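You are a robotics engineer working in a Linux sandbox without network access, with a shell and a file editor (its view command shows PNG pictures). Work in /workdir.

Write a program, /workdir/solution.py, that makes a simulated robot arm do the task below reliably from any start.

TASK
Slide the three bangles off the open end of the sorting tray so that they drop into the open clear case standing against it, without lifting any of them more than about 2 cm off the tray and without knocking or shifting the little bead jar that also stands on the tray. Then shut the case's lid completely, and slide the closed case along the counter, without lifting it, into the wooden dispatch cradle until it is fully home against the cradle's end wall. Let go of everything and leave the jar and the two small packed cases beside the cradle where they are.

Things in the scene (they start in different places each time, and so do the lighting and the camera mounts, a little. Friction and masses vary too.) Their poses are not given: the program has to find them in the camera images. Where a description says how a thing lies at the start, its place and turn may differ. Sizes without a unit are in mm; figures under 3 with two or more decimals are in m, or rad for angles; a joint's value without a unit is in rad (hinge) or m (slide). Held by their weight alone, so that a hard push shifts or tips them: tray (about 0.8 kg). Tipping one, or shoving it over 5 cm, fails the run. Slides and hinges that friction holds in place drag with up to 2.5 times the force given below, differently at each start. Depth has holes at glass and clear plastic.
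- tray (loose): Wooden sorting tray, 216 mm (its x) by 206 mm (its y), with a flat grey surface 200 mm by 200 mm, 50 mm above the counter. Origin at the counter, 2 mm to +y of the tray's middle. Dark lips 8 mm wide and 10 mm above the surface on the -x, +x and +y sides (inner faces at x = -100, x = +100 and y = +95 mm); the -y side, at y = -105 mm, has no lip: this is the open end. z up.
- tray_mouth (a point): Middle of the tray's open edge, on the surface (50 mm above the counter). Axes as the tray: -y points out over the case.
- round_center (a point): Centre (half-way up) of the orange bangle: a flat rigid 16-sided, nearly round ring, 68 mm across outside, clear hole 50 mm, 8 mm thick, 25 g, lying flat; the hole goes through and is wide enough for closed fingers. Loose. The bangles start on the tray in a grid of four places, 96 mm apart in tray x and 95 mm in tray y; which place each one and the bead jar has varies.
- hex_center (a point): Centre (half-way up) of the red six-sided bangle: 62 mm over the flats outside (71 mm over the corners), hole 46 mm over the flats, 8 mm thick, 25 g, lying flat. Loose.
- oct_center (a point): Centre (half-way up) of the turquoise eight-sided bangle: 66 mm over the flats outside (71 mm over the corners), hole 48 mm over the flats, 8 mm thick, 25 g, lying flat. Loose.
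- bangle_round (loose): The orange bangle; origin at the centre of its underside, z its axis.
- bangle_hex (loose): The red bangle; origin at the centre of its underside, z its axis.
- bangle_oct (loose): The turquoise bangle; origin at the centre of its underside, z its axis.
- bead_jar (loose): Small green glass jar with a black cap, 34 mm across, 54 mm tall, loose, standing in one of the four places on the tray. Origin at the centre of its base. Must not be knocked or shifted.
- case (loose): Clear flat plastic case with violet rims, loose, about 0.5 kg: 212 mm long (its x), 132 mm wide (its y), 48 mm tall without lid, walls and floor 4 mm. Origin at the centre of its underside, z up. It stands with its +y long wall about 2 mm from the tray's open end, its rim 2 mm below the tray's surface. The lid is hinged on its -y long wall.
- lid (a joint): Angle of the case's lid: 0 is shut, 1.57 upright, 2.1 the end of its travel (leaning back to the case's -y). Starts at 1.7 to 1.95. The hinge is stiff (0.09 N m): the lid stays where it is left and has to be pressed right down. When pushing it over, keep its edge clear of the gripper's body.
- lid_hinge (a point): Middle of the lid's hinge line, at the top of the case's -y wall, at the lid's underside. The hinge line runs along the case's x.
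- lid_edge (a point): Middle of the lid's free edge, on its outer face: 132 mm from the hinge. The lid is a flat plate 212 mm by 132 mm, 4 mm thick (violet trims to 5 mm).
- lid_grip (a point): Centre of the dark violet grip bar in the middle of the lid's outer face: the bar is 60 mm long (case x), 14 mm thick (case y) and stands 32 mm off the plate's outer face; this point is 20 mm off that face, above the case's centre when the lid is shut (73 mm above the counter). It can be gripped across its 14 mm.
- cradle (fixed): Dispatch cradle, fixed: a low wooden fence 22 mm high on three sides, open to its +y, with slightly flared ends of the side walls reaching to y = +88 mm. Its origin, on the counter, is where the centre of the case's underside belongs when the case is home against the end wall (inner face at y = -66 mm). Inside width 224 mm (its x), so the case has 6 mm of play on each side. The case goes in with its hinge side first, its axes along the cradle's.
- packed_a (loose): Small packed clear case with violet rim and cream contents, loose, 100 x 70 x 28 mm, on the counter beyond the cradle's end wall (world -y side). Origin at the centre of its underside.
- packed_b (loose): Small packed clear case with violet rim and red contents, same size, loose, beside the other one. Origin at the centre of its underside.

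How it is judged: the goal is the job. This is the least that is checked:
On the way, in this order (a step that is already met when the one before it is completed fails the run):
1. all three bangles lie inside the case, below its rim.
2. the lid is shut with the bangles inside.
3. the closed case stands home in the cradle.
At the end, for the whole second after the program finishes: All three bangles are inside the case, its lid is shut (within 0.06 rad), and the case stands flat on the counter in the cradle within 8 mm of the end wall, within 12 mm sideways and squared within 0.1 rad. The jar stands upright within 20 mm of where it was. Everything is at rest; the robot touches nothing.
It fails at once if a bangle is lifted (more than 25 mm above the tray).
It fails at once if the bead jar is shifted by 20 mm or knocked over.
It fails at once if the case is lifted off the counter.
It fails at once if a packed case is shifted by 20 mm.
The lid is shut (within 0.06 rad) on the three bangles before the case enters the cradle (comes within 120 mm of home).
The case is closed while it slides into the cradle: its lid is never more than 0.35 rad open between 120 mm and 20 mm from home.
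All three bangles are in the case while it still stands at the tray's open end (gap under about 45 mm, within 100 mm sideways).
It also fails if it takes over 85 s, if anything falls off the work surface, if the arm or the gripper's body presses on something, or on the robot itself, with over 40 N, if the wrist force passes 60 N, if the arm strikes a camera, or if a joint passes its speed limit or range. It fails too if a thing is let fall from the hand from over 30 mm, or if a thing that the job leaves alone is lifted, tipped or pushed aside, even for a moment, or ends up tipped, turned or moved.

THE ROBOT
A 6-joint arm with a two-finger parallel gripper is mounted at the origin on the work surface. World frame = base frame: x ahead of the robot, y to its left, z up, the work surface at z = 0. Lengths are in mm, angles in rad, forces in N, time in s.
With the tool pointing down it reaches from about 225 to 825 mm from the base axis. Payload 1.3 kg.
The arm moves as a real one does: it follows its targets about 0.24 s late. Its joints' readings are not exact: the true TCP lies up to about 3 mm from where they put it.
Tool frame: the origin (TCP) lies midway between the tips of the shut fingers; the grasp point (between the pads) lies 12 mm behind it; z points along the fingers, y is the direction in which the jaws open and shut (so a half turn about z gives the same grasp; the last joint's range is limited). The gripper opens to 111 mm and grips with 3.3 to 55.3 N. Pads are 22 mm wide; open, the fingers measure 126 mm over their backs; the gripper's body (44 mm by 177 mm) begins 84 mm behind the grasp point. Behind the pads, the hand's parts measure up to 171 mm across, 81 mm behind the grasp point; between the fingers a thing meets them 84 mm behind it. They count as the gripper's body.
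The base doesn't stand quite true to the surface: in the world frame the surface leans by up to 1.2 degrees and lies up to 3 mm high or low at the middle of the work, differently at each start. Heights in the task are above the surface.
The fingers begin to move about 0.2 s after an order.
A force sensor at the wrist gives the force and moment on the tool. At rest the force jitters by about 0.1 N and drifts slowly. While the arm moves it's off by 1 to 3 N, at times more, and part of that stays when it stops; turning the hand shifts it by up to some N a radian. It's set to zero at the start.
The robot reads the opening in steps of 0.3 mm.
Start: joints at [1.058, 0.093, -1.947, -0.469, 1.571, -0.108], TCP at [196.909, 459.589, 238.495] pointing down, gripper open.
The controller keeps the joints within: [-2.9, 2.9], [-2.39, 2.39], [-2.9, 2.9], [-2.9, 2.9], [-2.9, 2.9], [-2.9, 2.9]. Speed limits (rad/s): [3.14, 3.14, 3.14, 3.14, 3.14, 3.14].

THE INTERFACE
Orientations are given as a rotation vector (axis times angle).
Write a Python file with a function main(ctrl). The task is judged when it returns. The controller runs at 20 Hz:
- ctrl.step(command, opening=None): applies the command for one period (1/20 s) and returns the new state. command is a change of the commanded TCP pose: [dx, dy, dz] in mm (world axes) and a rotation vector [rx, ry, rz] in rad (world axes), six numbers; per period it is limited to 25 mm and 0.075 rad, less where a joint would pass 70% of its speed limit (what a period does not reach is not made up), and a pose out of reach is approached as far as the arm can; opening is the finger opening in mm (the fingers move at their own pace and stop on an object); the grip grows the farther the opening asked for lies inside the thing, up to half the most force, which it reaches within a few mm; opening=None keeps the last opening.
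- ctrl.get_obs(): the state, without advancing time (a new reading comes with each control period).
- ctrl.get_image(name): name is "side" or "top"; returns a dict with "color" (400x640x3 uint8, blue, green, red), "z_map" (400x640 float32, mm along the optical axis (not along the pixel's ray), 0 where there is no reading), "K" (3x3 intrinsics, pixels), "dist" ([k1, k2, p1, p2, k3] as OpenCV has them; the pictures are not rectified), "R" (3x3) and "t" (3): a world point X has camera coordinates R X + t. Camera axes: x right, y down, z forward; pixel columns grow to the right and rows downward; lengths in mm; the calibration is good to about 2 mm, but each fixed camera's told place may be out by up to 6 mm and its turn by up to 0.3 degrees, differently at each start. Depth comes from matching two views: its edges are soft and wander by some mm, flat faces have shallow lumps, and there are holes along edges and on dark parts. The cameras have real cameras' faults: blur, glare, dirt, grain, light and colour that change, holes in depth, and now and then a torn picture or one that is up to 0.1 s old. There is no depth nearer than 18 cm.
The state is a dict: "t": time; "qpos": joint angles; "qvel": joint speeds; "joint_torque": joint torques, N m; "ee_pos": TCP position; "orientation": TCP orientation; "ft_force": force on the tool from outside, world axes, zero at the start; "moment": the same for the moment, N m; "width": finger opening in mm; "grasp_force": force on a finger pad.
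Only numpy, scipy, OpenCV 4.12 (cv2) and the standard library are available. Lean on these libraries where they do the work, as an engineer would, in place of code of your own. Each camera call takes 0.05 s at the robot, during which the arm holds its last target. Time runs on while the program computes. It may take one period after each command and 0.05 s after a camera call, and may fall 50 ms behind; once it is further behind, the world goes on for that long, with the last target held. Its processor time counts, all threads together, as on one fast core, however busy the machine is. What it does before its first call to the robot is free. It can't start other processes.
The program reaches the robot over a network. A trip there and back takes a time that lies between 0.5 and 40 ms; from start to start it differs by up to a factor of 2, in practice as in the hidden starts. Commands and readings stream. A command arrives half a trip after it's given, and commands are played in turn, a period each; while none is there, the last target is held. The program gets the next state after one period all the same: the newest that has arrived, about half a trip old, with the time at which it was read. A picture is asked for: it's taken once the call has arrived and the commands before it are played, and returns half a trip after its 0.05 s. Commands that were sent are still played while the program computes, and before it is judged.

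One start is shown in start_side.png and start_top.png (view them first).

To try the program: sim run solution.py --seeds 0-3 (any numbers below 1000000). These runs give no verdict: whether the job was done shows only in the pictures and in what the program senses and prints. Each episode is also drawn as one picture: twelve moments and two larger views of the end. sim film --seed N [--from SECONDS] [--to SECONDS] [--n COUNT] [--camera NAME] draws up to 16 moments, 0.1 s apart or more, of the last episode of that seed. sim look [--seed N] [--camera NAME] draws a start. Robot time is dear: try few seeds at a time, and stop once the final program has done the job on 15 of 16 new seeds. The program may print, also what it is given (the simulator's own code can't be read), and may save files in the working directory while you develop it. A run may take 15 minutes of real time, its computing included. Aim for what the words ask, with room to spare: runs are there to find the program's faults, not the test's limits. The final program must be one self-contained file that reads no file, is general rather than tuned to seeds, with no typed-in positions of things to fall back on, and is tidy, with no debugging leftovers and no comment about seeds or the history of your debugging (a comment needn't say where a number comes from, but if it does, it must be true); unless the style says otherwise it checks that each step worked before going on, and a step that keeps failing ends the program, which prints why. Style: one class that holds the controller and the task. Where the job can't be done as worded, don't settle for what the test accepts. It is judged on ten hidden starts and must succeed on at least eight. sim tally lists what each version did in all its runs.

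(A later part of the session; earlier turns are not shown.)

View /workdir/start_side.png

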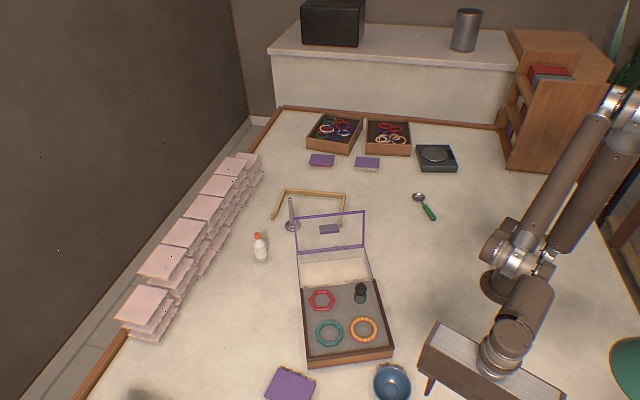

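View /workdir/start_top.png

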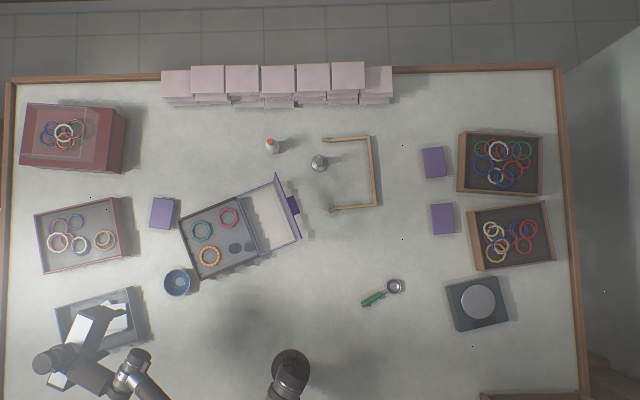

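View /workdir/pics/film_7_1.png

```bash
cd /workdir; cat > lg.py <<'E'
import pickle,sys,numpy as np
from solution import *
np.set_printoptions(precision=1,suppress=True,linewidth=200,sign=' ',floatmode='fixed')
L,I,S=pickle.load(open(f'data/run_{sys.argv[1]}.pkl','rb'));n=int(sys.argv[2]);pat=sys.argv[3:] 
for i,(t,g,h,tr,F,w,o,nm) in enumerate(L):
    if i%n or i<5 or (pat and not any(p in nm for p in pat)):continue
    e=h-L[i-4][1];e[3]=wrap(e[3])*100;z=S['tilt'].T@Rotation.from_rotvec(o).apply([0,0,1])
    print('%.2f'%t,local(S['tray'],h[:3]),'e',e,'tr',tr*[1,1,1,100],'F',F,'tilt',z[:2]*100,'%.1f'%w,nm)
E
python3 lg.py 439_196 4; sim tally
```

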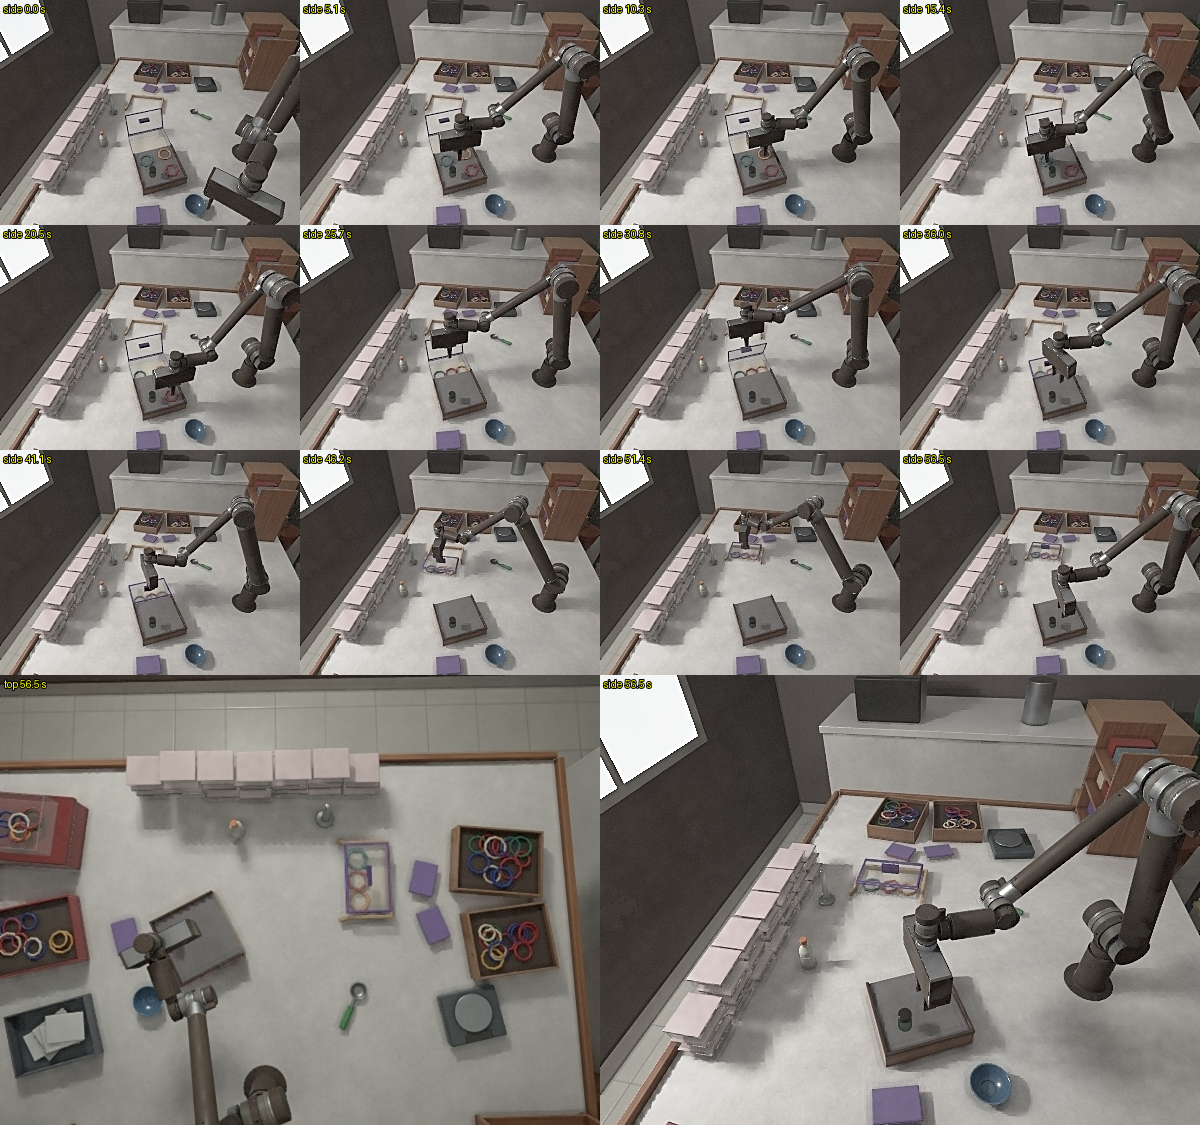

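```text
0.97 [-95.7 328.9 236.3] e [ 1.0  1.8  3.3 -0.0] tr [ 0.0  0.0  0.0  0.0] F [ 0.0  0.3  0.0] tilt [ 0.2  0.4] 79.6 calibrate/move
1.18 [-83.6 288.4 233.3] e [-2.8  5.9  2.8  1.4] tr [ 0.0  0.0  0.0  0.0] F [-1.1  0.2 -0.9] tilt [ 0.0  0.2] 47.7 calibrate/move
1.38 [-68.6 239.3 230.7] e [-4.0  7.8  3.0  1.7] tr [ 0.0  0.0  0.0  0.0] F [ 0.2  0.6  0.4] tilt [-0.0  0.2] 15.9 calibrate/move
1.57 [-53.3 188.3 227.9] e [-4.2  8.2  3.1  1.7] tr [ 0.0  0.0  0.0  0.0] F [-0.4  0.6 -0.8] tilt [-0.0  0.3] 0.3 calibrate/move
1.77 [-38.2 136.8 226.5] e [-4.3  8.0  4.5  1.7] tr [ 0.0  0.0  0.0  0.0] F [-0.8  0.4 -0.2] tilt [ 0.3  0.4] 0.3 calibrate/move
1.98 [-25.7  85.1 223.3] e [-6.6  6.5  4.1  1.7] tr [ 0.0  0.0  0.0  0.0] F [-0.4  0.2  0.3] tilt [ 0.3  0.2] 0.3 calibrate/move
2.17 [-12.5  35.1 215.8] e [-7.6  5.3  1.7  2.1] tr [ 0.0  0.0  0.0  0.0] F [ 0.6  1.0  0.6] tilt [ 0.6 -0.6] 0.3 calibrate/move
2.38 [ -0.0   2.6 192.2] e [ 0.1  1.0  9.7  0.9] tr [ 0.0  0.0  0.0  0.0] F [-0.3  0.3  0.8] tilt [ 1.7 -0.5] 0.3 calibrate/move
2.58 [  1.5  -5.5 153.2] e [ 3.9 -4.3 15.4 -0.5] tr [ 0.0  0.0  0.0  0.0] F [-0.4  0.5 -0.6] tilt [ 1.1 -0.6] 0.3 calibrate/move
2.77 [  1.7  -6.1 135.0] e [ 4.3 -4.6 10.0 -0.8] tr [ 0.0  0.0  0.0  0.0] F [-0.7 -0.1  0.3] tilt [ 1.1 -0.4] 0.3 calibrate/move
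2.98 [  0.6  -4.2 128.1] e [ 2.5 -3.5  3.1 -0.7] tr [ 0.0  0.0  0.0  0.0] F [-1.0 -0.1 -0.2] tilt [ 0.5 -0.2] 0.3 calibrate/move
3.17 [  0.2  -1.5 125.8] e [ 0.9 -1.3  0.8 -0.2] tr [ 0.0  0.0  0.0  0.0] F [-0.4 -0.1 -0.0] tilt [ 0.2 -0.1] 0.3 calibrate/move
3.54 [   0.5    8.3  125.0] e [-3.3  7.7  0.0  0.0] tr [ 0.0  0.0  0.0  0.0] F [-0.6 -0.1 -0.3] tilt [ 0.0 -0.0] 0.3 calibrate/move
3.74 [   0.4    8.4  125.0] e [-0.1  0.2 -0.0  1.0] tr [ 0.0  0.0  0.0  0.0] F [-0.3  0.0  0.1] tilt [-0.0 -0.0] 0.3 calibrate/move
3.94 [   0.5    8.4  125.0] e [-0.3  0.8  0.0 -0.2] tr [ 0.0  0.0  0.0  0.0] F [-0.7 -0.3 -0.8] tilt [ 0.0 -0.0] 0.3 calibrate/move
4.14 [   0.5    8.4  125.0] e [-0.9  2.0 -0.0 -3.1] tr [ 0.0  0.0  0.0  0.0] F [-0.0  0.3  0.3] tilt [ 0.0 -0.0] 0.3 calibrate/move
4.34 [   0.4    8.2  125.0] e [-1.3  3.0 -0.0 -3.0] tr [ 0.0  0.0  0.0  0.0] F [ 0.2 -0.3  0.2] tilt [-0.0 -0.0] 0.3 calibrate/move
4.54 [   0.4    7.1  125.0] e [-1.4  3.2 -0.0 -3.0] tr [ 0.0  0.0  0.0  0.0] F [ 0.4  0.1  0.3] tilt [-0.0 -0.0] 0.3 calibrate/move
4.74 [   0.3    5.8  125.0] e [-1.4  3.2 -0.0 -3.1] tr [ 0.0  0.0  0.0  0.0] F [ 0.9  0.2  0.1] tilt [-0.0 -0.0] 0.3 calibrate/move
4.94 [   0.9    4.5  123.6] e [-0.9  3.5 -1.2 -3.9] tr [ 0.0  0.0  0.0  0.0] F [ 0.6  0.5  0.6] tilt [ 0.2  0.1] 0.3 calibrate/move
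5.14 [   1.1    3.8  104.8] e [-0.6  3.8  2.0 -3.2] tr [ 0.0  0.0  0.0  0.0] F [ 0.6  0.2  0.6] tilt [ 0.2  0.1] 0.3 calibrate/move
5.34 [  0.3   3.6  77.1] e [-1.4  3.3  6.7 -0.1] tr [ 0.0  0.0  0.0  0.0] F [ 0.1  0.3 -0.5] tilt [-0.2 -0.1] 0.3 calibrate/move
5.54 [  0.3   2.7  66.6] e [-0.9  2.5  2.6  0.6] tr [ 0.0  0.0  0.0  0.0] F [ 0.8  0.8  0.2] tilt [-0.0  0.0] 0.3 calibrate/move
5.74 [  0.3   0.7  64.7] e [-0.1  0.8  0.7  0.3] tr [ 0.2 -0.6  0.0 -0.1] F [ 0.2  0.8  0.0] tilt [ 0.1  0.0] 0.3 calibrate/press_down/move
5.94 [ 0.1 -0.4 64.1] e [ 0.3 -0.3  0.1  0.0] tr [ 0.1 -0.4  0.0 -0.1] F [ 0.1  0.8  0.2] tilt [ 0.1  0.0] 0.3 calibrate/press_down/move
6.14 [ 0.0 -0.5 61.7] e [ 0.2 -0.5  0.3 -0.1] tr [ 0.1 -0.2  0.0 -0.1] F [ 0.2  0.8  0.1] tilt [ 0.0  0.0] 0.3 calibrate/press_down/move
6.34 [-0.0 -0.5 58.2] e [ 0.2 -0.5  0.5 -0.1] tr [ 0.0 -0.2  0.0 -0.0] F [-0.0  0.9 -0.1] tilt [-0.0  0.0] 0.3 calibrate/press_down/move
6.54 [-0.0 -0.5 54.7] e [ 0.2 -0.5  0.6 -0.1] tr [ 0.0 -0.1  0.0 -0.0] F [ 0.2  0.8  0.0] tilt [-0.0  0.0] 0.3 calibrate/press_down/move
6.74 [-0.0 -0.6 51.1] e [ 0.2 -0.5  0.5 -0.1] tr [ 0.0 -0.1  0.0 -0.0] F [ 0.4  0.5  0.3] tilt [-0.0  0.0] 0.3 calibrate/press_down/move
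6.94 [ 1.6 -0.7 49.7] e [ 1.7  0.0  2.7 -0.2] tr [ 0.0 -0.0  0.0 -0.0] F [-3.2 -0.6  9.4] tilt [ 0.7  0.0] 0.3 calibrate/press_down
7.14 [ 2.4 -0.8 50.0] e [ 2.5  0.4  0.3 -0.2] tr [ 0.0 -0.0  0.0 -0.0] F [-1.1 -0.2  9.0] tilt [ 0.9  0.1] 0.3 calibrate/rise/move
7.34 [-5.7  0.5 52.4] e [-5.3 -2.1 -6.8 -0.1] tr [ 0.0 -0.0  0.0 -0.0] F [-0.6  0.6 -1.4] tilt [-1.8 -0.5] 0.3 calibrate/rise/move
7.54 [-3.9  0.3 81.4] e [ -3.6  -1.5 -11.5  -0.1] tr [ 0.0 -0.0  0.0 -0.0] F [-0.1  0.5  0.1] tilt [-1.3 -0.4] 0.3 calibrate/rise/move
7.74 [ -3.1   0.4 107.8] e [ -3.0  -1.1 -12.6  -0.1] tr [ 0.0 -0.0  0.0 -0.0] F [ 0.3  0.2  1.1] tilt [-1.0 -0.3] 0.3 fill_case/hook/move
7.94 [ -3.8   0.6 119.5] e [-3.2  0.5 -5.5  0.6] tr [ 0.0 -0.0  0.0 -0.0] F [ 0.4  0.4  0.1] tilt [-0.6 -0.2] 0.3 fill_case/hook/move
8.14 [-14.4 -16.4 125.0] e [ 1.0  2.8  0.0  0.5] tr [ 0.0 -0.0  0.0 -0.0] F [ 0.3  0.9  0.3] tilt [ 0.0 -0.1] 0.3 fill_case/hook/move
8.34 [-35.1 -41.0 116.4] e [ 2.9  5.9  0.1 -0.1] tr [ 0.0 -0.0  0.0 -0.0] F [ 0.2  0.2 -0.8] tilt [ 0.2 -0.2] 0.3 fill_case/hook/move
8.54 [-44.9 -55.8  95.4] e [ 3.8 -0.6  8.9 -0.9] tr [ 0.0 -0.0  0.0 -0.0] F [-0.0  1.1 -0.5] tilt [ 0.8 -0.2] 0.3 fill_case/hook/move
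8.74 [-47.3 -57.7  78.8] e [ 2.5 -3.4  8.8 -0.8] tr [ 0.0 -0.0  0.0 -0.0] F [ 0.5  0.4 -0.2] tilt [ 0.8 -0.3] 0.3 fill_case/hook/move
8.94 [-48.0 -56.9  72.6] e [ 1.5 -3.0  2.6 -0.7] tr [-0.4  0.6  0.0  0.1] F [ 0.1  0.5 -0.0] tilt [ 0.4 -0.1] 0.3 fill_case/hook/press_down/hold
9.14 [-48.1 -54.7  70.7] e [ 0.4 -1.1  0.7 -0.2] tr [-0.4  0.7  0.0  0.1] F [ 0.5  0.8  0.2] tilt [ 0.1 -0.0] 0.3 fill_case/hook/press_down/move
9.34 [-48.0 -53.2  68.5] e [-0.1  0.3 -0.1  0.1] tr [-0.2  0.4  0.0  0.1] F [ 0.1  0.5  0.1] tilt [ 0.1 -0.0] 0.3 fill_case/hook/press_down/move
9.54 [-48.0 -52.9  63.6] e [-0.2  0.5  0.7  0.1] tr [-0.2  0.3  0.0  0.1] F [ 0.5  0.8  0.0] tilt [ 0.0 -0.0] 0.3 fill_case/hook/press_down/move
9.74 [-48.0 -53.0  58.1] e [-0.2  0.5  0.8  0.1] tr [-0.1  0.2  0.0  0.0] F [ 0.5  0.6  0.6] tilt [-0.0 -0.0] 0.3 fill_case/hook/press_down/move
9.94 [-48.0 -53.0  54.1] e [-0.2  0.5  1.1  0.1] tr [-0.1  0.1  0.0  0.0] F [ 0.2  0.7 -0.1] tilt [-0.0 -0.0] 0.3 fill_case/hook/press_down/move
10.14 [-47.9 -53.0  53.2] e [-0.1  0.5  0.2  0.1] tr [-0.0 -0.0 -0.1 -0.0] F [ 0.4  0.4  0.1] tilt [ 0.0 -0.0] 0.3 fill_case/drag/move
10.34 [-48.1 -53.2  53.0] e [-0.5  1.5  0.0  0.7] tr [ 0.1 -0.3 -0.1 -0.1] F [ 0.7  0.7  0.1] tilt [ 0.0  0.0] 0.3 fill_case/drag/move
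10.54 [-51.3 -65.4  52.7] e [-0.7  3.5 -0.3  0.5] tr [ 0.8 -3.6 -0.1 -0.4] F [ 0.3  0.5 -0.4] tilt [-0.0 -0.0] 0.3 fill_case/drag/move
10.74 [-55.7 -83.1  52.7] e [ 0.1  1.3 -0.3 -0.2] tr [ 1.3 -5.0  0.0 -0.5] F [ 0.6  0.8 -0.1] tilt [-0.1  0.5] 0.3 fill_case/drag/move
10.94 [ -61.5 -102.2   52.8] e [ 0.3 -2.8 -0.2 -0.5] tr [ 1.5 -5.0  0.1 -0.4] F [ 0.4  1.1  0.6] tilt [-0.0 -0.3] 0.3 fill_case/drag/move
11.14 [ -64.3 -117.1   52.0] e [-1.2 -2.6 -1.0 -0.4] tr [ 2.4 -5.0  0.4 -0.2] F [ 0.4  0.9 -0.2] tilt [-0.2 -0.0] 0.3 fill_case/drag/move
11.34 [ -62.6 -133.8   53.0] e [ 0.6 -2.6 -0.0 -0.2] tr [ 3.3 -5.0  0.6 -0.0] F [ 0.2  1.2 -0.0] tilt [-0.1  0.0] 0.3 fill_case/drag/move
11.54 [ -61.4 -150.2   53.4] e [ 1.9 -2.4  0.4 -0.1] tr [ 3.5 -5.0  0.5  0.0] F [-0.2  0.6  0.1] tilt [-0.0  0.1] 0.3 fill_case/drag/move
11.74 [ -61.1 -166.4   53.5] e [ 2.3 -2.6  0.5 -0.0] tr [ 3.4 -5.0  0.4  0.0] F [ 0.7  0.4  0.2] tilt [ 0.0  0.0] 0.3 fill_case/drag/move
11.94 [ -62.5 -180.0   53.3] e [ 1.8 -4.7  0.3 -0.4] tr [ 3.2 -4.7  0.2  0.1] F [ 0.5  0.4  0.2] tilt [-0.1 -0.4] 0.3 fill_case/drag/move
12.14 [ -62.1 -181.2   53.2] e [ 2.7 -5.6  0.2 -0.4] tr [ 2.1 -3.1  0.1  0.0] F [ 0.3  1.0 -0.1] tilt [-0.1  0.2] 0.3 fill_case/rise/move
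12.34 [ -63.3 -178.6   58.6] e [ 0.5 -3.8 -3.2 -0.0] tr [ 1.4 -2.0  0.1  0.0] F [ 0.7  0.2 -0.8] tilt [-1.0  0.2] 0.3 fill_case/rise/move
12.54 [ -62.5 -178.5   86.4] e [ 1.1 -3.3 -7.8  0.0] tr [ 0.9 -1.3  0.0  0.0] F [ 0.1  0.7  0.3] tilt [-0.7 -0.1] 0.3 fill_case/rise/move
12.74 [ -62.2 -177.8  111.8] e [ 1.1 -2.6 -8.8  0.0] tr [ 0.6 -0.9  0.0  0.0] F [ 0.0  0.2  0.9] tilt [-0.4 -0.2] 0.3 fill_case/hook/move
12.94 [ -61.0 -175.4  121.3] e [ 0.6 -1.6 -3.7 -0.3] tr [ 0.4 -0.6  0.0  0.0] F [ 0.5  0.7  0.3] tilt [-0.4 -0.2] 0.3 fill_case/hook/move
13.14 [ -46.0 -158.6  126.8] e [ 0.8 -3.6  1.8 -0.4] tr [ 0.3 -0.4  0.0  0.0] F [ 0.0  0.7  0.9] tilt [ 0.4 -0.2] 0.3 fill_case/hook/move
13.34 [ -18.2 -126.5  128.9] e [ 0.0 -8.2  3.9 -0.2] tr [ 0.2 -0.2  0.0  0.0] F [ 0.9  0.4 -0.2] tilt [ 0.8 -0.1] 0.3 fill_case/hook/move
13.54 [ 12.6 -90.2 129.1] e [-0.2 -9.4  4.1 -0.1] tr [ 0.1 -0.2  0.0  0.0] F [ 0.1  0.6  0.3] tilt [ 0.8  0.0] 0.3 fill_case/hook/move
13.74 [ 38.7 -54.0 120.2] e [-2.8 -5.1  3.1  1.0] tr [ 0.1 -0.1  0.0  0.0] F [ 1.1  0.6  0.8] tilt [ 0.5  0.1] 0.3 fill_case/hook/move
13.94 [ 51.5 -38.4  96.6] e [-1.6  0.9  9.1  0.9] tr [ 0.0 -0.1  0.0  0.0] F [ 0.3  1.0 -0.5] tilt [ 0.3  0.8] 0.3 fill_case/hook/move
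14.14 [ 55.7 -36.8  79.9] e [ 1.4  4.3  9.9  0.6] tr [ 0.0 -0.0  0.0  0.0] F [ 0.2  0.7 -0.1] tilt [ 0.6  0.8] 0.3 fill_case/hook/move
14.34 [ 53.7 -39.0  72.7] e [ 0.6  1.5  2.7  0.5] tr [-0.2 -0.5  0.0 -0.1] F [ 0.1  0.8  0.2] tilt [ 0.4 -0.4] 0.3 fill_case/hook/press_down/hold
14.54 [ 52.8 -39.1  70.8] e [-0.1  0.9  0.8  0.2] tr [-0.2 -0.4  0.0 -0.1] F [ 0.4  0.9  0.2] tilt [ 0.2 -0.1] 0.3 fill_case/hook/press_down/move
14.74 [ 52.4 -40.1  68.5] e [-0.0 -0.1 -0.0 -0.0] tr [-0.1 -0.3  0.0 -0.1] F [ 0.2  0.4  0.5] tilt [ 0.1 -0.0] 0.3 fill_case/hook/press_down/move
14.94 [ 52.3 -40.3  63.6] e [-0.1 -0.4  0.7 -0.1] tr [-0.1 -0.2  0.0 -0.0] F [ 0.1  0.6 -0.0] tilt [ 0.0 -0.0] 0.3 fill_case/hook/press_down/move
15.14 [ 52.3 -40.3  58.1] e [-0.0 -0.4  0.8 -0.1] tr [-0.0 -0.1  0.0 -0.0] F [ 0.4  0.4  0.2] tilt [-0.0 -0.0] 0.3 fill_case/hook/press_down/move
15.34 [ 52.3 -40.3  54.1] e [-0.0 -0.4  1.1 -0.1] tr [-0.0 -0.1  0.0 -0.0] F [ 0.6  0.6 -0.3] tilt [-0.0 -0.0] 0.3 fill_case/hook/press_down/move
15.54 [ 52.4 -40.3  53.3] e [ 0.1 -0.3  0.3 -0.1] tr [-0.0  0.0 -0.1  0.0] F [ 0.5  0.5  0.0] tilt [ 0.0  0.0] 0.3 fill_case/drag/move
15.74 [ 52.5 -40.3  52.5] e [-0.6  0.8 -0.5 -0.0] tr [-0.0  0.0 -0.1  0.0] F [ 0.2  1.1 -0.0] tilt [-0.3  0.7] 0.3 fill_case/drag/move
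15.94 [ 52.8 -52.7  51.4] e [-3.2  1.9 -1.6  0.0] tr [ 1.8 -1.8  0.4  0.0] F [ 0.8  0.5  0.2] tilt [-0.4  0.3] 0.3 fill_case/drag/move
16.14 [ 57.0 -70.7  52.8] e [-0.5  0.7 -0.2 -0.0] tr [ 3.6 -3.7  0.8  0.0] F [-0.1  0.7 -0.3] tilt [-0.1  0.2] 0.3 fill_case/drag/move
16.34 [ 60.3 -89.2  53.5] e [ 1.6 -1.2  0.5 -0.0] tr [ 4.3 -5.0  0.8  0.0] F [ 0.2  0.6  0.0] tilt [-0.0  0.1] 0.3 fill_case/drag/move
16.54 [  62.8 -106.6   53.7] e [ 2.5 -2.5  0.7 -0.0] tr [ 4.4 -5.0  0.5  0.0] F [-0.0  0.5  0.0] tilt [-0.0  0.0] 0.3 fill_case/drag/move
16.74 [  63.5 -122.9   53.5] e [ 3.0 -2.7  0.5  0.0] tr [ 4.1 -5.0  0.3  0.0] F [ 0.5  1.2  0.2] tilt [-0.0  0.0] 0.3 fill_case/drag/move
16.94 [  63.4 -138.8   53.3] e [ 3.0 -2.7  0.3  0.0] tr [ 3.6 -5.0  0.1  0.0] F [ 0.5  0.7  0.6] tilt [-0.0 -0.0] 0.3 fill_case/drag/move
17.14 [  63.1 -154.6   53.1] e [ 2.5 -2.7  0.1  0.0] tr [ 3.1 -5.0  0.0  0.0] F [ 0.3  0.8 -0.2] tilt [-0.0 -0.0] 0.3 fill_case/drag/move
17.34 [  62.6 -170.3   53.0] e [ 2.0 -2.7  0.0 -0.0] tr [ 2.9 -5.0  0.0  0.0] F [ 0.3  0.3 -0.9] tilt [-0.0 -0.1] 0.3 fill_case/drag/move
17.54 [  60.2 -183.8   53.0] e [ 2.3 -8.7  0.0 -0.6] tr [ 2.5 -4.2 -0.0  0.0] F [ 0.4  0.7  0.1] tilt [-0.0 -1.0] 0.3 fill_case/rise/move
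17.74 [  61.3 -181.0   52.7] e [ 2.1 -5.7 -0.3 -0.2] tr [ 1.6 -2.8 -0.0  0.0] F [ 0.4  1.3  0.0] tilt [-0.3 -0.2] 0.3 fill_case/rise/move
17.94 [  61.1 -176.5   62.5] e [-0.1 -1.7 -5.2  0.3] tr [ 1.1 -1.8 -0.0  0.0] F [ 0.9  1.0 -0.6] tilt [-1.1  0.1] 0.3 fill_case/rise/move
18.14 [  62.6 -176.8   93.9] e [ 1.3 -1.4 -9.0  0.2] tr [ 0.7 -1.2 -0.0  0.0] F [ 0.6  0.6 -0.0] tilt [-0.4 -0.0] 0.3 fill_case/rise/move
18.34 [  62.6 -176.2  115.9] e [ 1.1 -0.8 -7.6  0.2] tr [ 0.5 -0.8 -0.0  0.0] F [ 0.9  0.9  0.4] tilt [-0.2 -0.0] 0.3 fill_case/hook/move
18.54 [  61.3 -173.5  126.0] e [ 2.9 -2.1  1.0 -0.3] tr [ 0.3 -0.5 -0.0  0.0] F [ 0.9  0.6  1.3] tilt [ 0.6 -0.1] 0.3 fill_case/hook/move
18.74 [  47.4 -147.7  125.8] e [ 3.7 -4.0  0.8 -0.6] tr [ 0.2 -0.3 -0.0  0.0] F [ 0.2  0.5  0.5] tilt [ 0.0  0.3] 0.3 fill_case/hook/move
18.94 [  28.6 -108.2  126.4] e [ 7.9 -6.3  1.4 -0.4] tr [ 0.1 -0.2 -0.0  0.0] F [ 0.5  0.3  0.0] tilt [ 0.1 -0.1] 0.3 fill_case/hook/move
19.14 [  8.0 -64.9 126.8] e [ 8.7 -6.0  1.8 -0.4] tr [ 0.1 -0.1 -0.0  0.0] F [ 0.5 -0.2 -0.3] tilt [ 0.1 -0.1] 0.3 fill_case/hook/move
19.34 [-13.1 -21.3 127.0] e [ 9.0 -5.6  2.0 -0.4] tr [ 0.1 -0.1 -0.0  0.0] F [ 0.1  0.6 -0.3] tilt [ 0.2 -0.0] 0.3 fill_case/hook/move
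19.54 [-31.4  22.9 122.4] e [ 8.7 -1.4  1.0  0.6] tr [ 0.0 -0.1 -0.0  0.0] F [-0.3  0.0  0.3] tilt [ 0.3  0.6] 0.3 fill_case/hook/move
19.74 [-41.2  44.8 104.1] e [ 6.4  1.5  8.9  0.6] tr [ 0.0 -0.0 -0.0  0.0] F [-0.2  0.4  0.2] tilt [ 0.7  1.5] 0.3 fill_case/hook/move
19.94 [-44.7  48.2  83.3] e [  2.4   2.6  11.6   0.4] tr [ 0.0 -0.0 -0.0  0.0] F [ 0.2  0.7 -0.4] tilt [ 0.8  0.8] 0.3 fill_case/hook/move
20.14 [-46.4  48.0  74.4] e [ 1.0  1.6  4.4  0.3] tr [-0.1 -0.2 -0.0 -0.0] F [ 0.2  0.6  0.1] tilt [ 0.5  0.4] 0.3 fill_case/hook/press_down/hold
20.34 [-47.7  47.9  71.2] e [-0.1  1.0  1.2  0.2] tr [-0.2 -0.4 -0.0 -0.1] F [ 0.5  0.8  0.0] tilt [ 0.2  0.1] 0.3 fill_case/hook/press_down/move
20.54 [-48.1  47.9  69.4] e [-0.5  0.7 -0.1  0.2] tr [-0.1 -0.3 -0.0 -0.0] F [ 0.5  0.8  0.4] tilt [ 0.1  0.1] 0.3 fill_case/hook/press_down/move
20.74 [-48.2  47.7  64.9] e [-0.5  0.5  0.6  0.2] tr [-0.1 -0.2 -0.0 -0.0] F [ 0.2  0.7  0.2] tilt [-0.0  0.0] 0.3 fill_case/hook/press_down/move
20.94 [-48.2  47.0  59.4] e [-0.2 -0.1  0.8  0.0] tr [-0.1 -0.1 -0.0 -0.0] F [ 0.4  0.6 -0.1] tilt [ 0.0 -0.1] 0.3 fill_case/hook/press_down/move
21.14 [-48.2  46.8  54.7] e [-0.1 -0.3  1.2 -0.0] tr [-0.0 -0.1 -0.0 -0.0] F [ 0.3  0.5 -0.2] tilt [-0.0 -0.1] 0.3 fill_case/hook/press_down/move
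21.34 [-48.1  46.8  53.3] e [ 0.1 -0.2  0.3 -0.0] tr [-0.0 -0.0 -0.1 -0.0] F [ 0.2  0.7 -0.2] tilt [ 0.0 -0.0] 0.3 fill_case/drag/move
21.54 [-48.0  46.7  52.9] e [ 0.1 -0.2 -0.1 -0.1] tr [-0.1  0.1 -0.1  0.0] F [ 0.3  0.8  0.1] tilt [-0.1  0.3] 0.3 fill_case/drag/move
21.74 [-47.3  37.9  51.5] e [-3.5  0.7 -1.5 -0.0] tr [ 1.3 -0.9  0.2  0.0] F [-0.3  0.4  0.0] tilt [-0.4  0.3] 0.3 fill_case/drag/move
21.94 [-40.4  22.1  52.6] e [-1.4  1.0 -0.4 -0.0] tr [ 3.5 -2.5  0.6  0.0] F [ 0.4  0.6 -0.2] tilt [-0.2  0.2] 0.3 fill_case/drag/move
22.14 [-34.0   4.7  53.3] e [ 1.2 -0.3  0.3 -0.0] tr [ 4.8 -3.8  0.6  0.0] F [ 0.6  1.1 -0.4] tilt [-0.0  0.1] 0.3 fill_case/drag/move
22.34 [-28.5 -12.2  53.5] e [ 2.7 -1.6  0.5  0.0] tr [ 5.0 -4.6  0.4  0.0] F [ 0.2  0.7  0.3] tilt [-0.0  0.0] 0.3 fill_case/drag/move
22.54 [-23.7 -28.3  53.4] e [ 3.2 -2.5  0.4  0.0] tr [ 4.9 -4.9  0.3  0.0] F [ 0.4  0.9  0.2] tilt [-0.0  0.0] 0.3 fill_case/drag/move
22.74 [-19.1 -43.8  53.2] e [ 3.2 -2.9  0.2  0.0] tr [ 4.8 -5.0  0.1  0.0] F [ 0.3  0.2  0.0] tilt [-0.0  0.0] 0.3 fill_case/drag/move
22.94 [-14.5 -58.9  53.1] e [ 3.0 -3.0  0.1  0.0] tr [ 4.6 -4.9  0.0  0.0] F [ 0.4  1.1  0.4] tilt [-0.0  0.0] 0.3 fill_case/drag/move
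< truncated lines 111-160 >
...[-0.2  0.8  0.4  0.2] tr [ 0.0 -0.1  0.0 -0.0] F [ 0.1  1.1  0.9] tilt [-0.0  0.0] 0.3 shut_lid/press_down/move
33.48 [   2.3 -139.5   56.0] e [-0.0  0.2  0.5  0.0] tr [ 0.0 -0.1  0.0 -0.0] F [ 0.2  1.0  0.7] tilt [-0.0  0.0] 0.3 shut_lid/press_down/move
33.67 [   2.3 -139.8   52.7] e [ 0.1 -0.0  0.7 -0.0] tr [ 0.0 -0.0  0.0 -0.0] F [-2.3  1.8  5.9] tilt [ 0.0  0.0] 0.3 shut_lid/press_down/move
33.88 [   4.5 -141.2   52.6] e [ 2.7 -0.3  4.0 -1.1] tr [ 0.0 -0.0  0.0 -0.0] F [-2.8  0.8 10.4] tilt [ 1.0 -0.1] 0.3 shut_lid/rise/move
34.08 [   4.4 -141.2   52.7] e [ 2.6 -0.3  0.0 -1.1] tr [ 0.0 -0.0  0.0 -0.0] F [ 3.8  1.0  5.3] tilt [ 0.8 -0.1] 0.3 shut_lid/rise/move
34.27 [  -3.7 -138.4   59.1] e [-5.8 -1.5 -8.3 -0.3] tr [ 0.0 -0.0  0.0 -0.0] F [-0.4  0.5 -0.4] tilt [-1.9 -0.4] 0.3 shut_lid/rise/move
34.48 [  -1.7 -139.4   89.8] e [ -3.6  -1.5 -13.1  -0.3] tr [ 0.0 -0.0  0.0 -0.0] F [ 0.6  0.8  0.2] tilt [-1.3 -0.4] 0.3 shut_lid/rise/move
34.67 [  -1.2 -139.5  111.6] e [ -3.1  -1.4 -11.9  -0.2] tr [ 0.0 -0.0  0.0 -0.0] F [ 0.1  0.4  0.3] tilt [-1.1 -0.4] 0.3 dispatch/observe_case/move
34.88 [  -0.6 -139.4  121.1] e [-1.4 -3.5 -4.0 -1.4] tr [ 0.0 -0.0  0.0 -0.0] F [ 0.6 -0.0 -0.1] tilt [-0.5 -0.5] 16.5 dispatch/observe_case/move
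35.08 [   1.5 -131.7  127.1] e [  4.6 -10.3   1.0  -0.5] tr [ 0.0 -0.0  0.0 -0.0] F [ 0.7 -0.0  0.1] tilt [ 0.5 -1.1] 43.1 dispatch/observe_case/move
35.27 [   2.1 -107.4  128.5] e [  6.0 -11.1   1.0   2.0] tr [ 0.0 -0.0  0.0 -0.0] F [ 0.0  0.4  0.0] tilt [ 0.4 -0.8] 44.9 dispatch/observe_case/move
35.48 [  2.1 -81.9 129.9] e [  6.5 -11.1   1.0   1.6] tr [ 0.0 -0.0  0.0 -0.0] F [ 0.7  0.2  0.8] tilt [ 0.4 -0.8] 44.9 dispatch/observe_case/move
35.67 [  2.5 -56.3 131.6] e [  7.0 -10.9   1.2   1.3] tr [ 0.0 -0.0  0.0 -0.0] F [ 0.4 -0.2  0.3] tilt [ 0.5 -0.7] 44.9 dispatch/observe_case/move
35.88 [  2.8 -30.6 133.2] e [  7.6 -10.6   1.5   1.3] tr [ 0.0 -0.0  0.0 -0.0] F [-0.2  0.2  0.3] tilt [ 0.7 -0.7] 44.9 dispatch/observe_case/move
36.08 [  2.9  -4.8 134.7] e [  8.0 -10.2   1.5   1.3] tr [ 0.0 -0.0  0.0 -0.0] F [-0.1 -0.1  0.1] tilt [ 0.7 -0.6] 44.9 dispatch/observe_case/move
36.27 [   3.0   20.3  135.9] e [ 7.4 -8.1  1.4  2.7] tr [ 0.0 -0.0  0.0 -0.0] F [-0.5 -0.2 -0.2] tilt [ 0.7 -0.6] 44.9 dispatch/observe_case/move
36.48 [   2.7   32.1  136.5] e [ 6.0 -5.8  1.5  1.2] tr [ 0.0 -0.0  0.0 -0.0] F [-0.6 -0.4  0.1] tilt [ 0.8 -0.7] 44.9 dispatch/observe_case/move
37.51 [   0.0   40.1  135.0] e [-0.0  0.1 -0.0 -0.0] tr [ 0.0 -0.0  0.0 -0.0] F [-0.5 -0.6  0.1] tilt [-0.0  0.0] 44.9 dispatch/grip_bar/move
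37.71 [ -0.1  38.9 134.9] e [-0.4  0.6 -0.0  0.5] tr [ 0.0 -0.0  0.0 -0.0] F [-0.9  0.4 -0.1] tilt [-0.1  0.1] 44.9 dispatch/grip_bar/move
37.91 [ -0.4  16.1 135.0] e [-1.6  2.2  1.3  0.4] tr [ 0.0 -0.0  0.0 -0.0] F [-0.6  0.5  0.3] tilt [-0.0  0.1] 44.9 dispatch/grip_bar/move
38.11 [ -3.0 -25.8 132.1] e [-6.9  6.4  0.7  0.2] tr [ 0.0 -0.0  0.0 -0.0] F [-1.8  0.2 -0.5] tilt [-0.4 -0.0] 44.9 dispatch/grip_bar/move
38.31 [ -2.8 -73.7 129.7] e [-7.6  8.1  0.7  0.1] tr [ 0.0 -0.0  0.0 -0.0] F [-0.8 -0.3  0.1] tilt [-0.4 -0.0] 44.9 dispatch/grip_bar/move
38.51 [  -2.8 -122.8  125.8] e [-7.8  8.0 -0.2  0.0] tr [ 0.0 -0.0  0.0 -0.0] F [ 0.0 -0.2  0.1] tilt [-0.2 -0.8] 44.9 dispatch/grip_bar/move
38.71 [  -4.5 -159.6  107.6] e [-6.2  0.7  3.2 -0.9] tr [ 0.0 -0.0  0.0 -0.0] F [-0.8 -0.5  0.1] tilt [-0.2 -1.1] 44.9 dispatch/grip_bar/move
38.91 [  -1.2 -170.7   86.3] e [-0.2 -4.0 10.0 -0.8] tr [ 0.3  0.3 -3.0  0.2] F [-0.7 -0.1 -0.4] tilt [ 0.4 -0.9] 44.9 dispatch/grip_bar/move
39.11 [   0.0 -170.3   71.6] e [ 0.8 -3.1  1.1 -0.4] tr [ 0.1  1.8 -5.0  0.4] F [-0.4  0.1  0.1] tilt [ 0.3 -0.4] 44.9 dispatch/grip_bar/move
39.31 [   0.6 -168.3   61.6] e [ 0.4 -1.1 -2.8 -0.1] tr [-0.2  2.9 -4.9  0.5] F [-0.8  0.1  0.1] tilt [ 0.1 -0.2] 44.9 dispatch/grip_bar/move
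39.51 [   1.5 -165.6   57.3] e [-0.0  1.7 -3.7  0.4] tr [-0.2  2.9 -4.1  0.5] F [-0.4 -0.3  0.2] tilt [ 0.0 -0.1] 44.9 dispatch/grip_bar/move
39.71 [   1.8 -164.7   56.9] e [-0.2  2.6 -4.1  0.6] tr [-0.2  2.0 -2.5  0.3] F [-0.4 -0.4  0.2] tilt [ 0.0 -0.0] 44.9 dispatch/grip_bar/move
39.91 [   1.7 -164.7   56.9] e [-0.2  2.6 -4.1  0.5] tr [-0.1  1.3 -1.5  0.2] F [-0.1 -0.5  0.1] tilt [-0.0 -0.0] 44.9 dispatch/grip_bar/hold
40.11 [   0.6 -164.1   56.0] e [-1.5  2.7 -5.0  0.5] tr [-0.1  0.8 -1.0  0.1] F [-0.8 -0.2  0.0] tilt [-0.6 -0.0] 44.9 dispatch/grip_bar/hold
40.31 [   0.2 -165.2   57.8] e [-1.3  1.5 -3.2  0.6] tr [-0.1  0.5 -0.7  0.1] F [ 2.5 -1.6 -2.0] tilt [-0.4 -0.5] 21.2 dispatch/grip_bar/hold
40.51 [  -0.8 -166.4   58.2] e [-1.7 -0.0 -2.8  0.0] tr [-0.0  0.4 -0.4  0.0] F [ 1.3 -1.5 -3.4] tilt [-0.5 -0.2] 13.7 dispatch/grip_bar/hold
40.71 [  -1.1 -166.1   58.5] e [-2.1  0.1 -2.5 -0.1] tr [-0.0  0.2 -0.3  0.0] F [ 0.8 -1.6 -4.4] tilt [-0.6 -0.1] 13.7 dispatch/grip_bar/hold
40.91 [  -1.1 -166.1   58.7] e [-2.1  0.1 -2.3 -0.1] tr [ 0.8  0.2 -0.2  0.1] F [ 0.5 -1.5 -4.1] tilt [-0.6 -0.0] 13.7 dispatch/slide
41.11 [   1.3 -167.5   60.4] e [-1.4  4.4  1.1  0.8] tr [ 1.8 -0.6 -0.1 -0.1] F [-1.3 -0.0 -4.7] tilt [-0.1  0.8] 13.7 dispatch/slide
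41.31 [   5.3 -175.6   60.5] e [ 1.4  7.7  3.0  0.4] tr [ 2.2 -4.3 -0.1 -0.6] F [-0.3  1.3 -3.0] tilt [ 0.5  1.3] 13.7 dispatch/slide
41.51 [   4.5 -192.9   58.7] e [ 2.2 -0.3  1.7 -0.3] tr [ 2.1 -5.0 -0.1 -0.6] F [-0.5  0.5 -2.6] tilt [ 0.4  0.3] 13.7 dispatch/slide
41.71 [   6.0 -205.1   58.3] e [ 2.2 -3.3  1.3 -0.5] tr [ 1.9 -4.8 -0.0 -0.4] F [-1.3  1.1 -0.4] tilt [ 0.4  0.1] 13.7 dispatch/slide
41.91 [   8.1 -214.8   58.2] e [ 1.9 -3.6  1.2 -0.4] tr [ 1.7 -4.2 -0.0 -0.2] F [-1.6  1.0  1.1] tilt [ 0.4  0.0] 13.7 dispatch/slide
42.11 [   9.1 -223.9   58.2] e [ 1.8 -2.7  1.2 -0.2] tr [ 1.5 -3.7 -0.0 -0.1] F [-1.4  1.3  2.1] tilt [ 0.4  0.0] 13.7 dispatch/slide
42.31 [   7.3 -232.9   58.1] e [ 2.1 -1.9  1.1 -0.1] tr [ 0.9 -3.7 -0.0 -0.1] F [ 0.0  1.5  3.2] tilt [ 0.4  0.0] 13.7 dispatch/slide
42.51 [   3.4 -242.0   58.0] e [ 2.0 -1.9  1.0 -0.1] tr [ 0.2 -4.0 -0.0 -0.1] F [-0.2  2.0  3.8] tilt [ 0.3 -0.0] 13.7 dispatch/slide
42.71 [   0.4 -251.4   58.0] e [ 1.1 -2.3  1.0  0.4] tr [-0.3 -4.1 -0.0 -0.2] F [-1.2  2.1  5.1] tilt [ 0.3 -0.1] 13.7 dispatch/slide
42.91 [  -0.2 -260.6   57.9] e [-0.0 -3.2  0.9  1.6] tr [-0.1 -3.8 -0.0 -1.1] F [-1.5  1.7  5.2] tilt [ 0.2 -0.2] 13.7 dispatch/slide
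43.11 [   1.3 -269.3   57.9] e [-0.5 -3.8  0.7  1.1] tr [ 0.6 -3.1 -0.0 -2.2] F [-2.4  1.6  4.8] tilt [ 0.2 -0.3] 13.7 dispatch/slide
43.31 [   4.2 -277.3   57.9] e [-0.3 -3.5  0.5 -0.3] tr [ 1.4 -2.2 -0.0 -2.9] F [-2.3  1.4  5.1] tilt [ 0.1 -0.4] 13.7 dispatch/slide
43.51 [   7.7 -284.9   57.9] e [ 0.3 -2.8  0.3 -1.2] tr [ 2.0 -1.5 -0.0 -3.2] F [-2.5  1.5  5.4] tilt [ 0.0 -0.4] 13.7 dispatch/slide
43.71 [  11.3 -292.3   57.9] e [ 0.8 -1.8  0.1 -2.0] tr [ 2.4 -1.2 -0.0 -3.1] F [-2.5  1.0  5.3] tilt [-0.0 -0.4] 13.7 dispatch/slide
43.91 [  14.7 -299.8   57.9] e [ 1.2 -0.9 -0.1 -2.1] tr [ 2.6 -1.2 -0.0 -2.8] F [-2.4  1.0  4.8] tilt [-0.1 -0.3] 13.7 dispatch/slide
44.11 [  17.7 -307.8   57.8] e [ 1.4 -0.6 -0.3 -1.9] tr [ 2.7 -1.5 -0.0 -2.5] F [-2.2  1.7  4.6] tilt [-0.1 -0.2] 13.7 dispatch/slide
44.31 [  20.3 -316.6   57.9] e [ 1.4 -0.8 -0.4 -1.7] tr [ 2.8 -1.9 -0.0 -2.2] F [-2.2  2.0  3.7] tilt [-0.1 -0.2] 13.7 dispatch/slide
44.51 [  22.4 -326.1   57.8] e [ 1.4 -1.0 -0.4 -1.6] tr [ 2.8 -2.3 -0.0 -1.8] F [-1.8  2.2  3.7] tilt [-0.1 -0.2] 13.7 dispatch/slide
44.71 [  23.5 -336.0   58.0] e [ 1.7 -0.8 -0.2 -2.1] tr [ 2.8 -2.7 -0.0 -1.2] F [-1.9  2.0  3.1] tilt [-0.0  0.0] 13.7 dispatch/slide
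44.91 [  22.9 -345.0   58.3] e [ 2.6  0.3  0.3 -2.0] tr [ 2.2 -3.5 -0.0 -0.3] F [-1.2  2.3  4.4] tilt [ 0.2  0.6] 13.7 dispatch/slide
45.11 [  19.1 -354.6   58.4] e [ 3.0  0.0  0.6 -0.7] tr [ 1.1 -4.7 -0.0  0.3] F [-0.7  2.5  4.8] tilt [ 0.3  0.7] 13.7 dispatch/slide
45.31 [  12.9 -364.8   58.4] e [ 2.0 -1.9  0.5  0.0] tr [ 0.0 -5.0 -0.0  0.5] F [-0.3  2.3  4.6] tilt [ 0.2  0.4] 13.7 dispatch/slide
45.51 [   6.8 -374.0   58.3] e [ 0.6 -2.9  0.2  0.3] tr [-0.6 -4.9 -0.0  0.4] F [-0.8  2.5  4.7] tilt [ 0.1  0.2] 13.7 dispatch/slide
45.71 [   1.4 -382.7   58.2] e [-0.2 -3.2  0.1  0.4] tr [-0.7 -4.7 -0.0  0.2] F [-0.4  2.4  4.8] tilt [ 0.1  0.1] 13.7 dispatch/slide
45.91 [  -3.3 -391.4   58.2] e [-0.6 -3.1 -0.1  0.2] tr [-0.5 -4.5 -0.0  0.1] F [-0.8  2.3  4.6] tilt [-0.0  0.0] 13.7 dispatch/slide
46.11 [  -7.6 -400.1   58.2] e [-0.6 -2.8 -0.2  0.1] tr [-0.2 -4.3 -0.0  0.0] F [-0.7  2.9  4.4] tilt [-0.0  0.0] 13.7 dispatch/slide
46.31 [ -11.9 -409.0   58.2] e [-0.4 -2.7 -0.3  0.0] tr [-0.0 -4.2 -0.0 -0.0] F [-1.4  2.2  4.3] tilt [-0.1  0.0] 13.7 dispatch/slide
46.51 [ -16.2 -417.8   58.2] e [-0.3 -2.6 -0.3 -0.0] tr [ 0.1 -4.1 -0.0 -0.0] F [-1.1  2.4  4.3] tilt [-0.1  0.0] 13.7 dispatch/slide
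46.71 [ -20.5 -426.8   58.2] e [-0.1 -2.5 -0.2 -0.0] tr [ 0.2 -4.1 -0.0 -0.0] F [-0.6  2.1  3.5] tilt [-0.1  0.0] 13.7 dispatch/slide
46.91 [ -24.8 -435.7   58.2] e [ 0.1 -2.5 -0.2 -0.0] tr [ 0.2 -4.1 -0.0 -0.0] F [-1.2  2.2  3.7] tilt [-0.0  0.0] 13.7 dispatch/slide
47.11 [ -29.2 -444.6   58.3] e [ 0.1 -2.5 -0.1 -0.0] tr [ 0.2 -4.1 -0.0  0.0] F [-0.5  2.4  3.8] tilt [-0.0  0.0] 13.7 dispatch/slide
47.31 [ -33.6 -453.6   58.3] e [ 0.2 -2.4 -0.0  0.0] tr [ 0.1 -4.1 -0.0  0.0] F [-0.8  2.3  4.0] tilt [-0.0  0.0] 13.7 dispatch/slide
47.51 [ -38.1 -462.5   58.2] e [ 0.1 -2.5  0.0  0.0] tr [ 0.0 -4.1 -0.0  0.0] F [-0.4  2.3  4.3] tilt [-0.0 -0.0] 13.7 dispatch/slide
47.71 [ -42.7 -471.4   58.2] e [ 0.1 -2.5  0.0  0.0] tr [-0.0 -4.1 -0.0  0.0] F [-0.7  2.4  4.1] tilt [-0.0 -0.0] 13.7 dispatch/slide
47.91 [ -47.2 -480.3   58.2] e [ 0.0 -2.5  0.0  0.0] tr [-0.0 -4.1 -0.0 -0.0] F [-0.9  2.5  4.1] tilt [-0.0 -0.0] 13.7 dispatch/slide
48.11 [ -51.6 -489.2   58.2] e [ 0.0 -2.5  0.0  0.0] tr [-0.0 -4.1 -0.0 -0.0] F [-0.8  2.0  4.0] tilt [ 0.0 -0.0] 13.7 dispatch/slide
48.31 [ -56.1 -498.1   58.3] e [-0.0 -2.5  0.0 -0.0] tr [-0.0 -4.1 -0.0 -0.0] F [-1.2  2.4  4.1] tilt [ 0.0 -0.0] 13.7 dispatch/slide
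48.51 [ -60.6 -507.0   58.2] e [ 0.0 -2.5  0.0  0.0] tr [-0.0 -4.1 -0.0 -0.0] F [-0.9  2.5  4.3] tilt [ 0.0 -0.0] 13.7 dispatch/slide
48.71 [ -65.0 -515.9   58.3] e [ 0.0 -2.5  0.0  0.0] tr [-0.0 -4.1 -0.0 -0.0] F [-0.5  2.0  4.4] tilt [ 0.0 -0.0] 13.7 dispatch/slide
48.91 [ -68.6 -522.4   58.2] e [-0.2 -2.4  0.0 -0.1] tr [-0.0 -3.9 -0.0  0.0] F [-0.6  2.1  4.3] tilt [-0.0 -0.0] 13.7 dispatch/slide/hold
49.11 [ -69.1 -523.5   58.2] e [-0.2 -3.6 -0.0 -0.0] tr [ 0.0 -2.7 -0.0  0.0] F [-1.4  2.3  4.6] tilt [-0.1 -0.0] 13.7 dispatch/slide/move
49.31 [ -69.1 -523.4   58.2] e [-0.2 -3.4 -0.1 -0.0] tr [ 0.0 -1.8 -0.0  0.0] F [-1.2  2.2  4.5] tilt [-0.1 -0.0] 13.7 dispatch/slide/move
49.51 [ -69.3 -524.3   58.2] e [ 0.0 -1.5 -0.0  0.1] tr [ 0.0 -1.2 -0.0  0.0] F [-1.1  2.0  4.4] tilt [-0.0 -0.1] 13.7 dispatch/slide/move
49.71 [ -70.1 -526.3   58.2] e [ 0.2 -0.7 -0.0  0.1] tr [ 0.0 -0.8 -0.0  0.0] F [-0.7  2.1  4.1] tilt [-0.0 -0.0] 13.7 dispatch/slide/move
49.91 [ -71.2 -528.5   58.2] e [ 0.1 -0.3 -0.1  0.0] tr [ 0.0 -0.5 -0.0  0.0] F [-0.9  2.2  4.2] tilt [-0.0 -0.0] 13.7 dispatch/slide/move
50.11 [ -72.6 -530.9   58.2] e [-0.0 -0.1 -0.0  0.0] tr [ 0.0 -0.3 -0.0  0.0] F [-0.7  2.4  4.1] tilt [-0.0 -0.0] 13.7 dispatch/slide/move
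50.31 [ -73.5 -532.8   58.2] e [ 0.0  0.7 -0.0  0.9] tr [ 0.0 -0.2 -0.0  0.0] F [-1.6  3.4  4.9] tilt [-0.0  0.1] 13.7 dispatch/slide/move
50.51 [ -73.6 -533.2   58.1] e [ 0.1  3.3 -0.1  1.2] tr [ 0.0 -0.1 -0.0  0.0] F [-6.2  7.6  8.7] tilt [-0.1  0.4] 13.7 dispatch/slide/move
50.71 [ -72.8 -533.6   58.1] e [ 1.1  6.2 -0.1  1.2] tr [ 0.0 -0.1 -0.0  0.0] F [-6.6  9.3  9.1] tilt [-0.0  0.8] 13.7 dispatch/slide/move
50.91 [ -72.3 -533.9   58.1] e [ 1.6  7.6 -0.1  1.2] tr [ 0.0 -0.1 -0.0  0.0] F [-6.8 10.3 10.0] tilt [ 0.0  0.9] 14.0 dispatch/slide/move
51.11 [ -72.2 -533.9   58.2] e [ 1.7  7.6 -0.1  1.2] tr [ 0.0 -0.0 -0.0  0.0] F [-7.0 10.3  9.9] tilt [ 0.0  0.9] 14.0 dispatch/hold
51.31 [ -76.7 -536.2   56.0] e [-2.9 -4.0 -2.2  0.6] tr [ 0.0 -0.0 -0.0  0.0] F [-2.0  0.9 -1.0] tilt [-0.8  0.2] 22.5 dispatch/hold
51.51 [ -80.1 -540.1   56.8] e [-4.3 -9.1 -1.4 -0.9] tr [ 0.0 -0.0 -0.0  0.0] F [-0.5 -0.8  0.0] tilt [-0.3  0.1] 44.0 dispatch/hold
51.71 [ -73.8 -534.9   56.3] e [-0.9 -1.6 -1.9 -0.1] tr [ 0.0 -0.0 -0.0  0.0] F [-0.7  0.1  0.2] tilt [-0.3  0.2] 44.9 dispatch/rise/move
51.91 [ -72.4 -533.4   56.4] e [-0.3  0.4 -3.2  0.1] tr [ 0.0 -0.0 -0.0  0.0] F [-0.7 -0.3 -0.1] tilt [-0.3  0.3] 44.9 dispatch/rise/move
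52.11 [ -74.9 -531.1   71.3] e [-3.6  1.3 -7.3 -0.1] tr [ 0.0 -0.0 -0.0  0.0] F [-1.2 -0.3 -1.2] tilt [-1.0  0.7] 44.9 dispatch/rise/move
52.31 [ -75.5 -534.7  103.0] e [-2.6 -2.2 -8.4 -0.2] tr [ 0.0 -0.0 -0.0  0.0] F [-0.9 -0.0  0.6] tilt [-0.7 -0.5] 44.9 dispatch/rise/move
52.51 [ -73.8 -534.1  120.0] e [-1.3 -0.9 -5.0 -0.1] tr [ 0.0 -0.0 -0.0  0.0] F [-1.2 -0.2  0.5] tilt [-0.3 -0.3] 44.9 dispatch/observe_case/move
52.71 [ -70.5 -523.1  127.2] e [ 0.8 -1.3  2.0 -0.1] tr [ 0.0 -0.0 -0.0  0.0] F [-1.3 -0.7  0.8] tilt [ 0.2 -0.4] 44.9 dispatch/observe_case/move
52.91 [ -64.7 -483.4  128.0] e [ 3.3 -6.0  2.0 -0.5] tr [ 0.0 -0.0 -0.0  0.0] F [-0.5  0.3  0.3] tilt [ 0.1 -0.3] 44.9 dispatch/observe_case/move
53.11 [ -56.8 -429.5  129.6] e [ 5.6 -8.8  2.6 -0.7] tr [ 0.0 -0.0 -0.0  0.0] F [-0.6  0.3 -0.4] tilt [ 0.2 -0.3] 44.9 dispatch/observe_case/move
53.31 [ -49.1 -372.6  131.0] e [ 6.2 -9.0  3.0 -0.7] tr [ 0.0 -0.0 -0.0  0.0] F [-0.9 -0.3  0.7] tilt [ 0.3 -0.3] 44.9 dispatch/observe_case/move
53.51 [ -41.7 -315.1  132.2] e [ 6.3 -8.9  3.2 -0.7] tr [ 0.0 -0.0 -0.0  0.0] F [-0.8  0.4 -0.4] tilt [ 0.3 -0.3] 44.9 dispatch/observe_case/move
53.71 [ -34.2 -257.6  133.4] e [ 6.5 -8.7  3.4 -0.7] tr [ 0.0 -0.0 -0.0  0.0] F [ 0.2  0.5  0.4] tilt [ 0.4 -0.3] 44.9 dispatch/observe_case/move
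53.91 [ -26.9 -200.1  134.5] e [ 6.5 -8.5  3.5 -0.7] tr [ 0.0 -0.0 -0.0  0.0] F [-0.8 -0.8  0.3] tilt [ 0.5 -0.2] 44.9 dispatch/observe_case/move
54.11 [ -19.5 -142.6  135.5] e [ 6.6 -8.4  3.5 -0.7] tr [ 0.0 -0.0 -0.0  0.0] F [-0.7 -1.4  0.3] tilt [ 0.6 -0.2] 44.9 dispatch/observe_case/move
54.31 [-12.2 -85.1 136.5] e [ 6.6 -8.2  3.5 -0.7] tr [ 0.0 -0.0 -0.0  0.0] F [-0.6 -0.6  0.6] tilt [ 0.6 -0.1] 44.9 dispatch/observe_case/move
54.51 [ -4.7 -27.8 137.7] e [ 6.9 -8.2  3.7 -0.6] tr [ 0.0 -0.0 -0.0  0.0] F [-0.3 -0.2  0.7] tilt [ 0.8 -0.0] 44.9 dispatch/observe_case/move
54.71 [ -1.0  22.6 137.7] e [ 2.8 -4.3  2.9  0.3] tr [ 0.0 -0.0 -0.0  0.0] F [-0.7 -0.4  0.2] tilt [ 0.6  0.6] 44.9 dispatch/observe_case/move
54.91 [ -1.0  39.6 137.5] e [-0.7 -0.8  2.5  0.3] tr [ 0.0 -0.0 -0.0  0.0] F [-0.2 -0.2  0.2] tilt [ 0.3  0.6] 44.9 dispatch/observe_case/move
version 1, cap.py: 5 runs, on seeds 1,4,9,19-20; peak wrist force 2 N, highest fall 0 mm, largest shift of a thing to be left alone 0 mm
version 2, t1.py: 1 runs, on seeds 4; peak wrist force 12 N, highest fall 0 mm, largest shift of a thing to be left alone 0 mm
version 3, dev.py: 1 runs, on seeds 1; peak wrist force 16 N, highest fall 8 mm, largest shift of a thing to be left alone 3 mm
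The program as it stands hasn't run.
```

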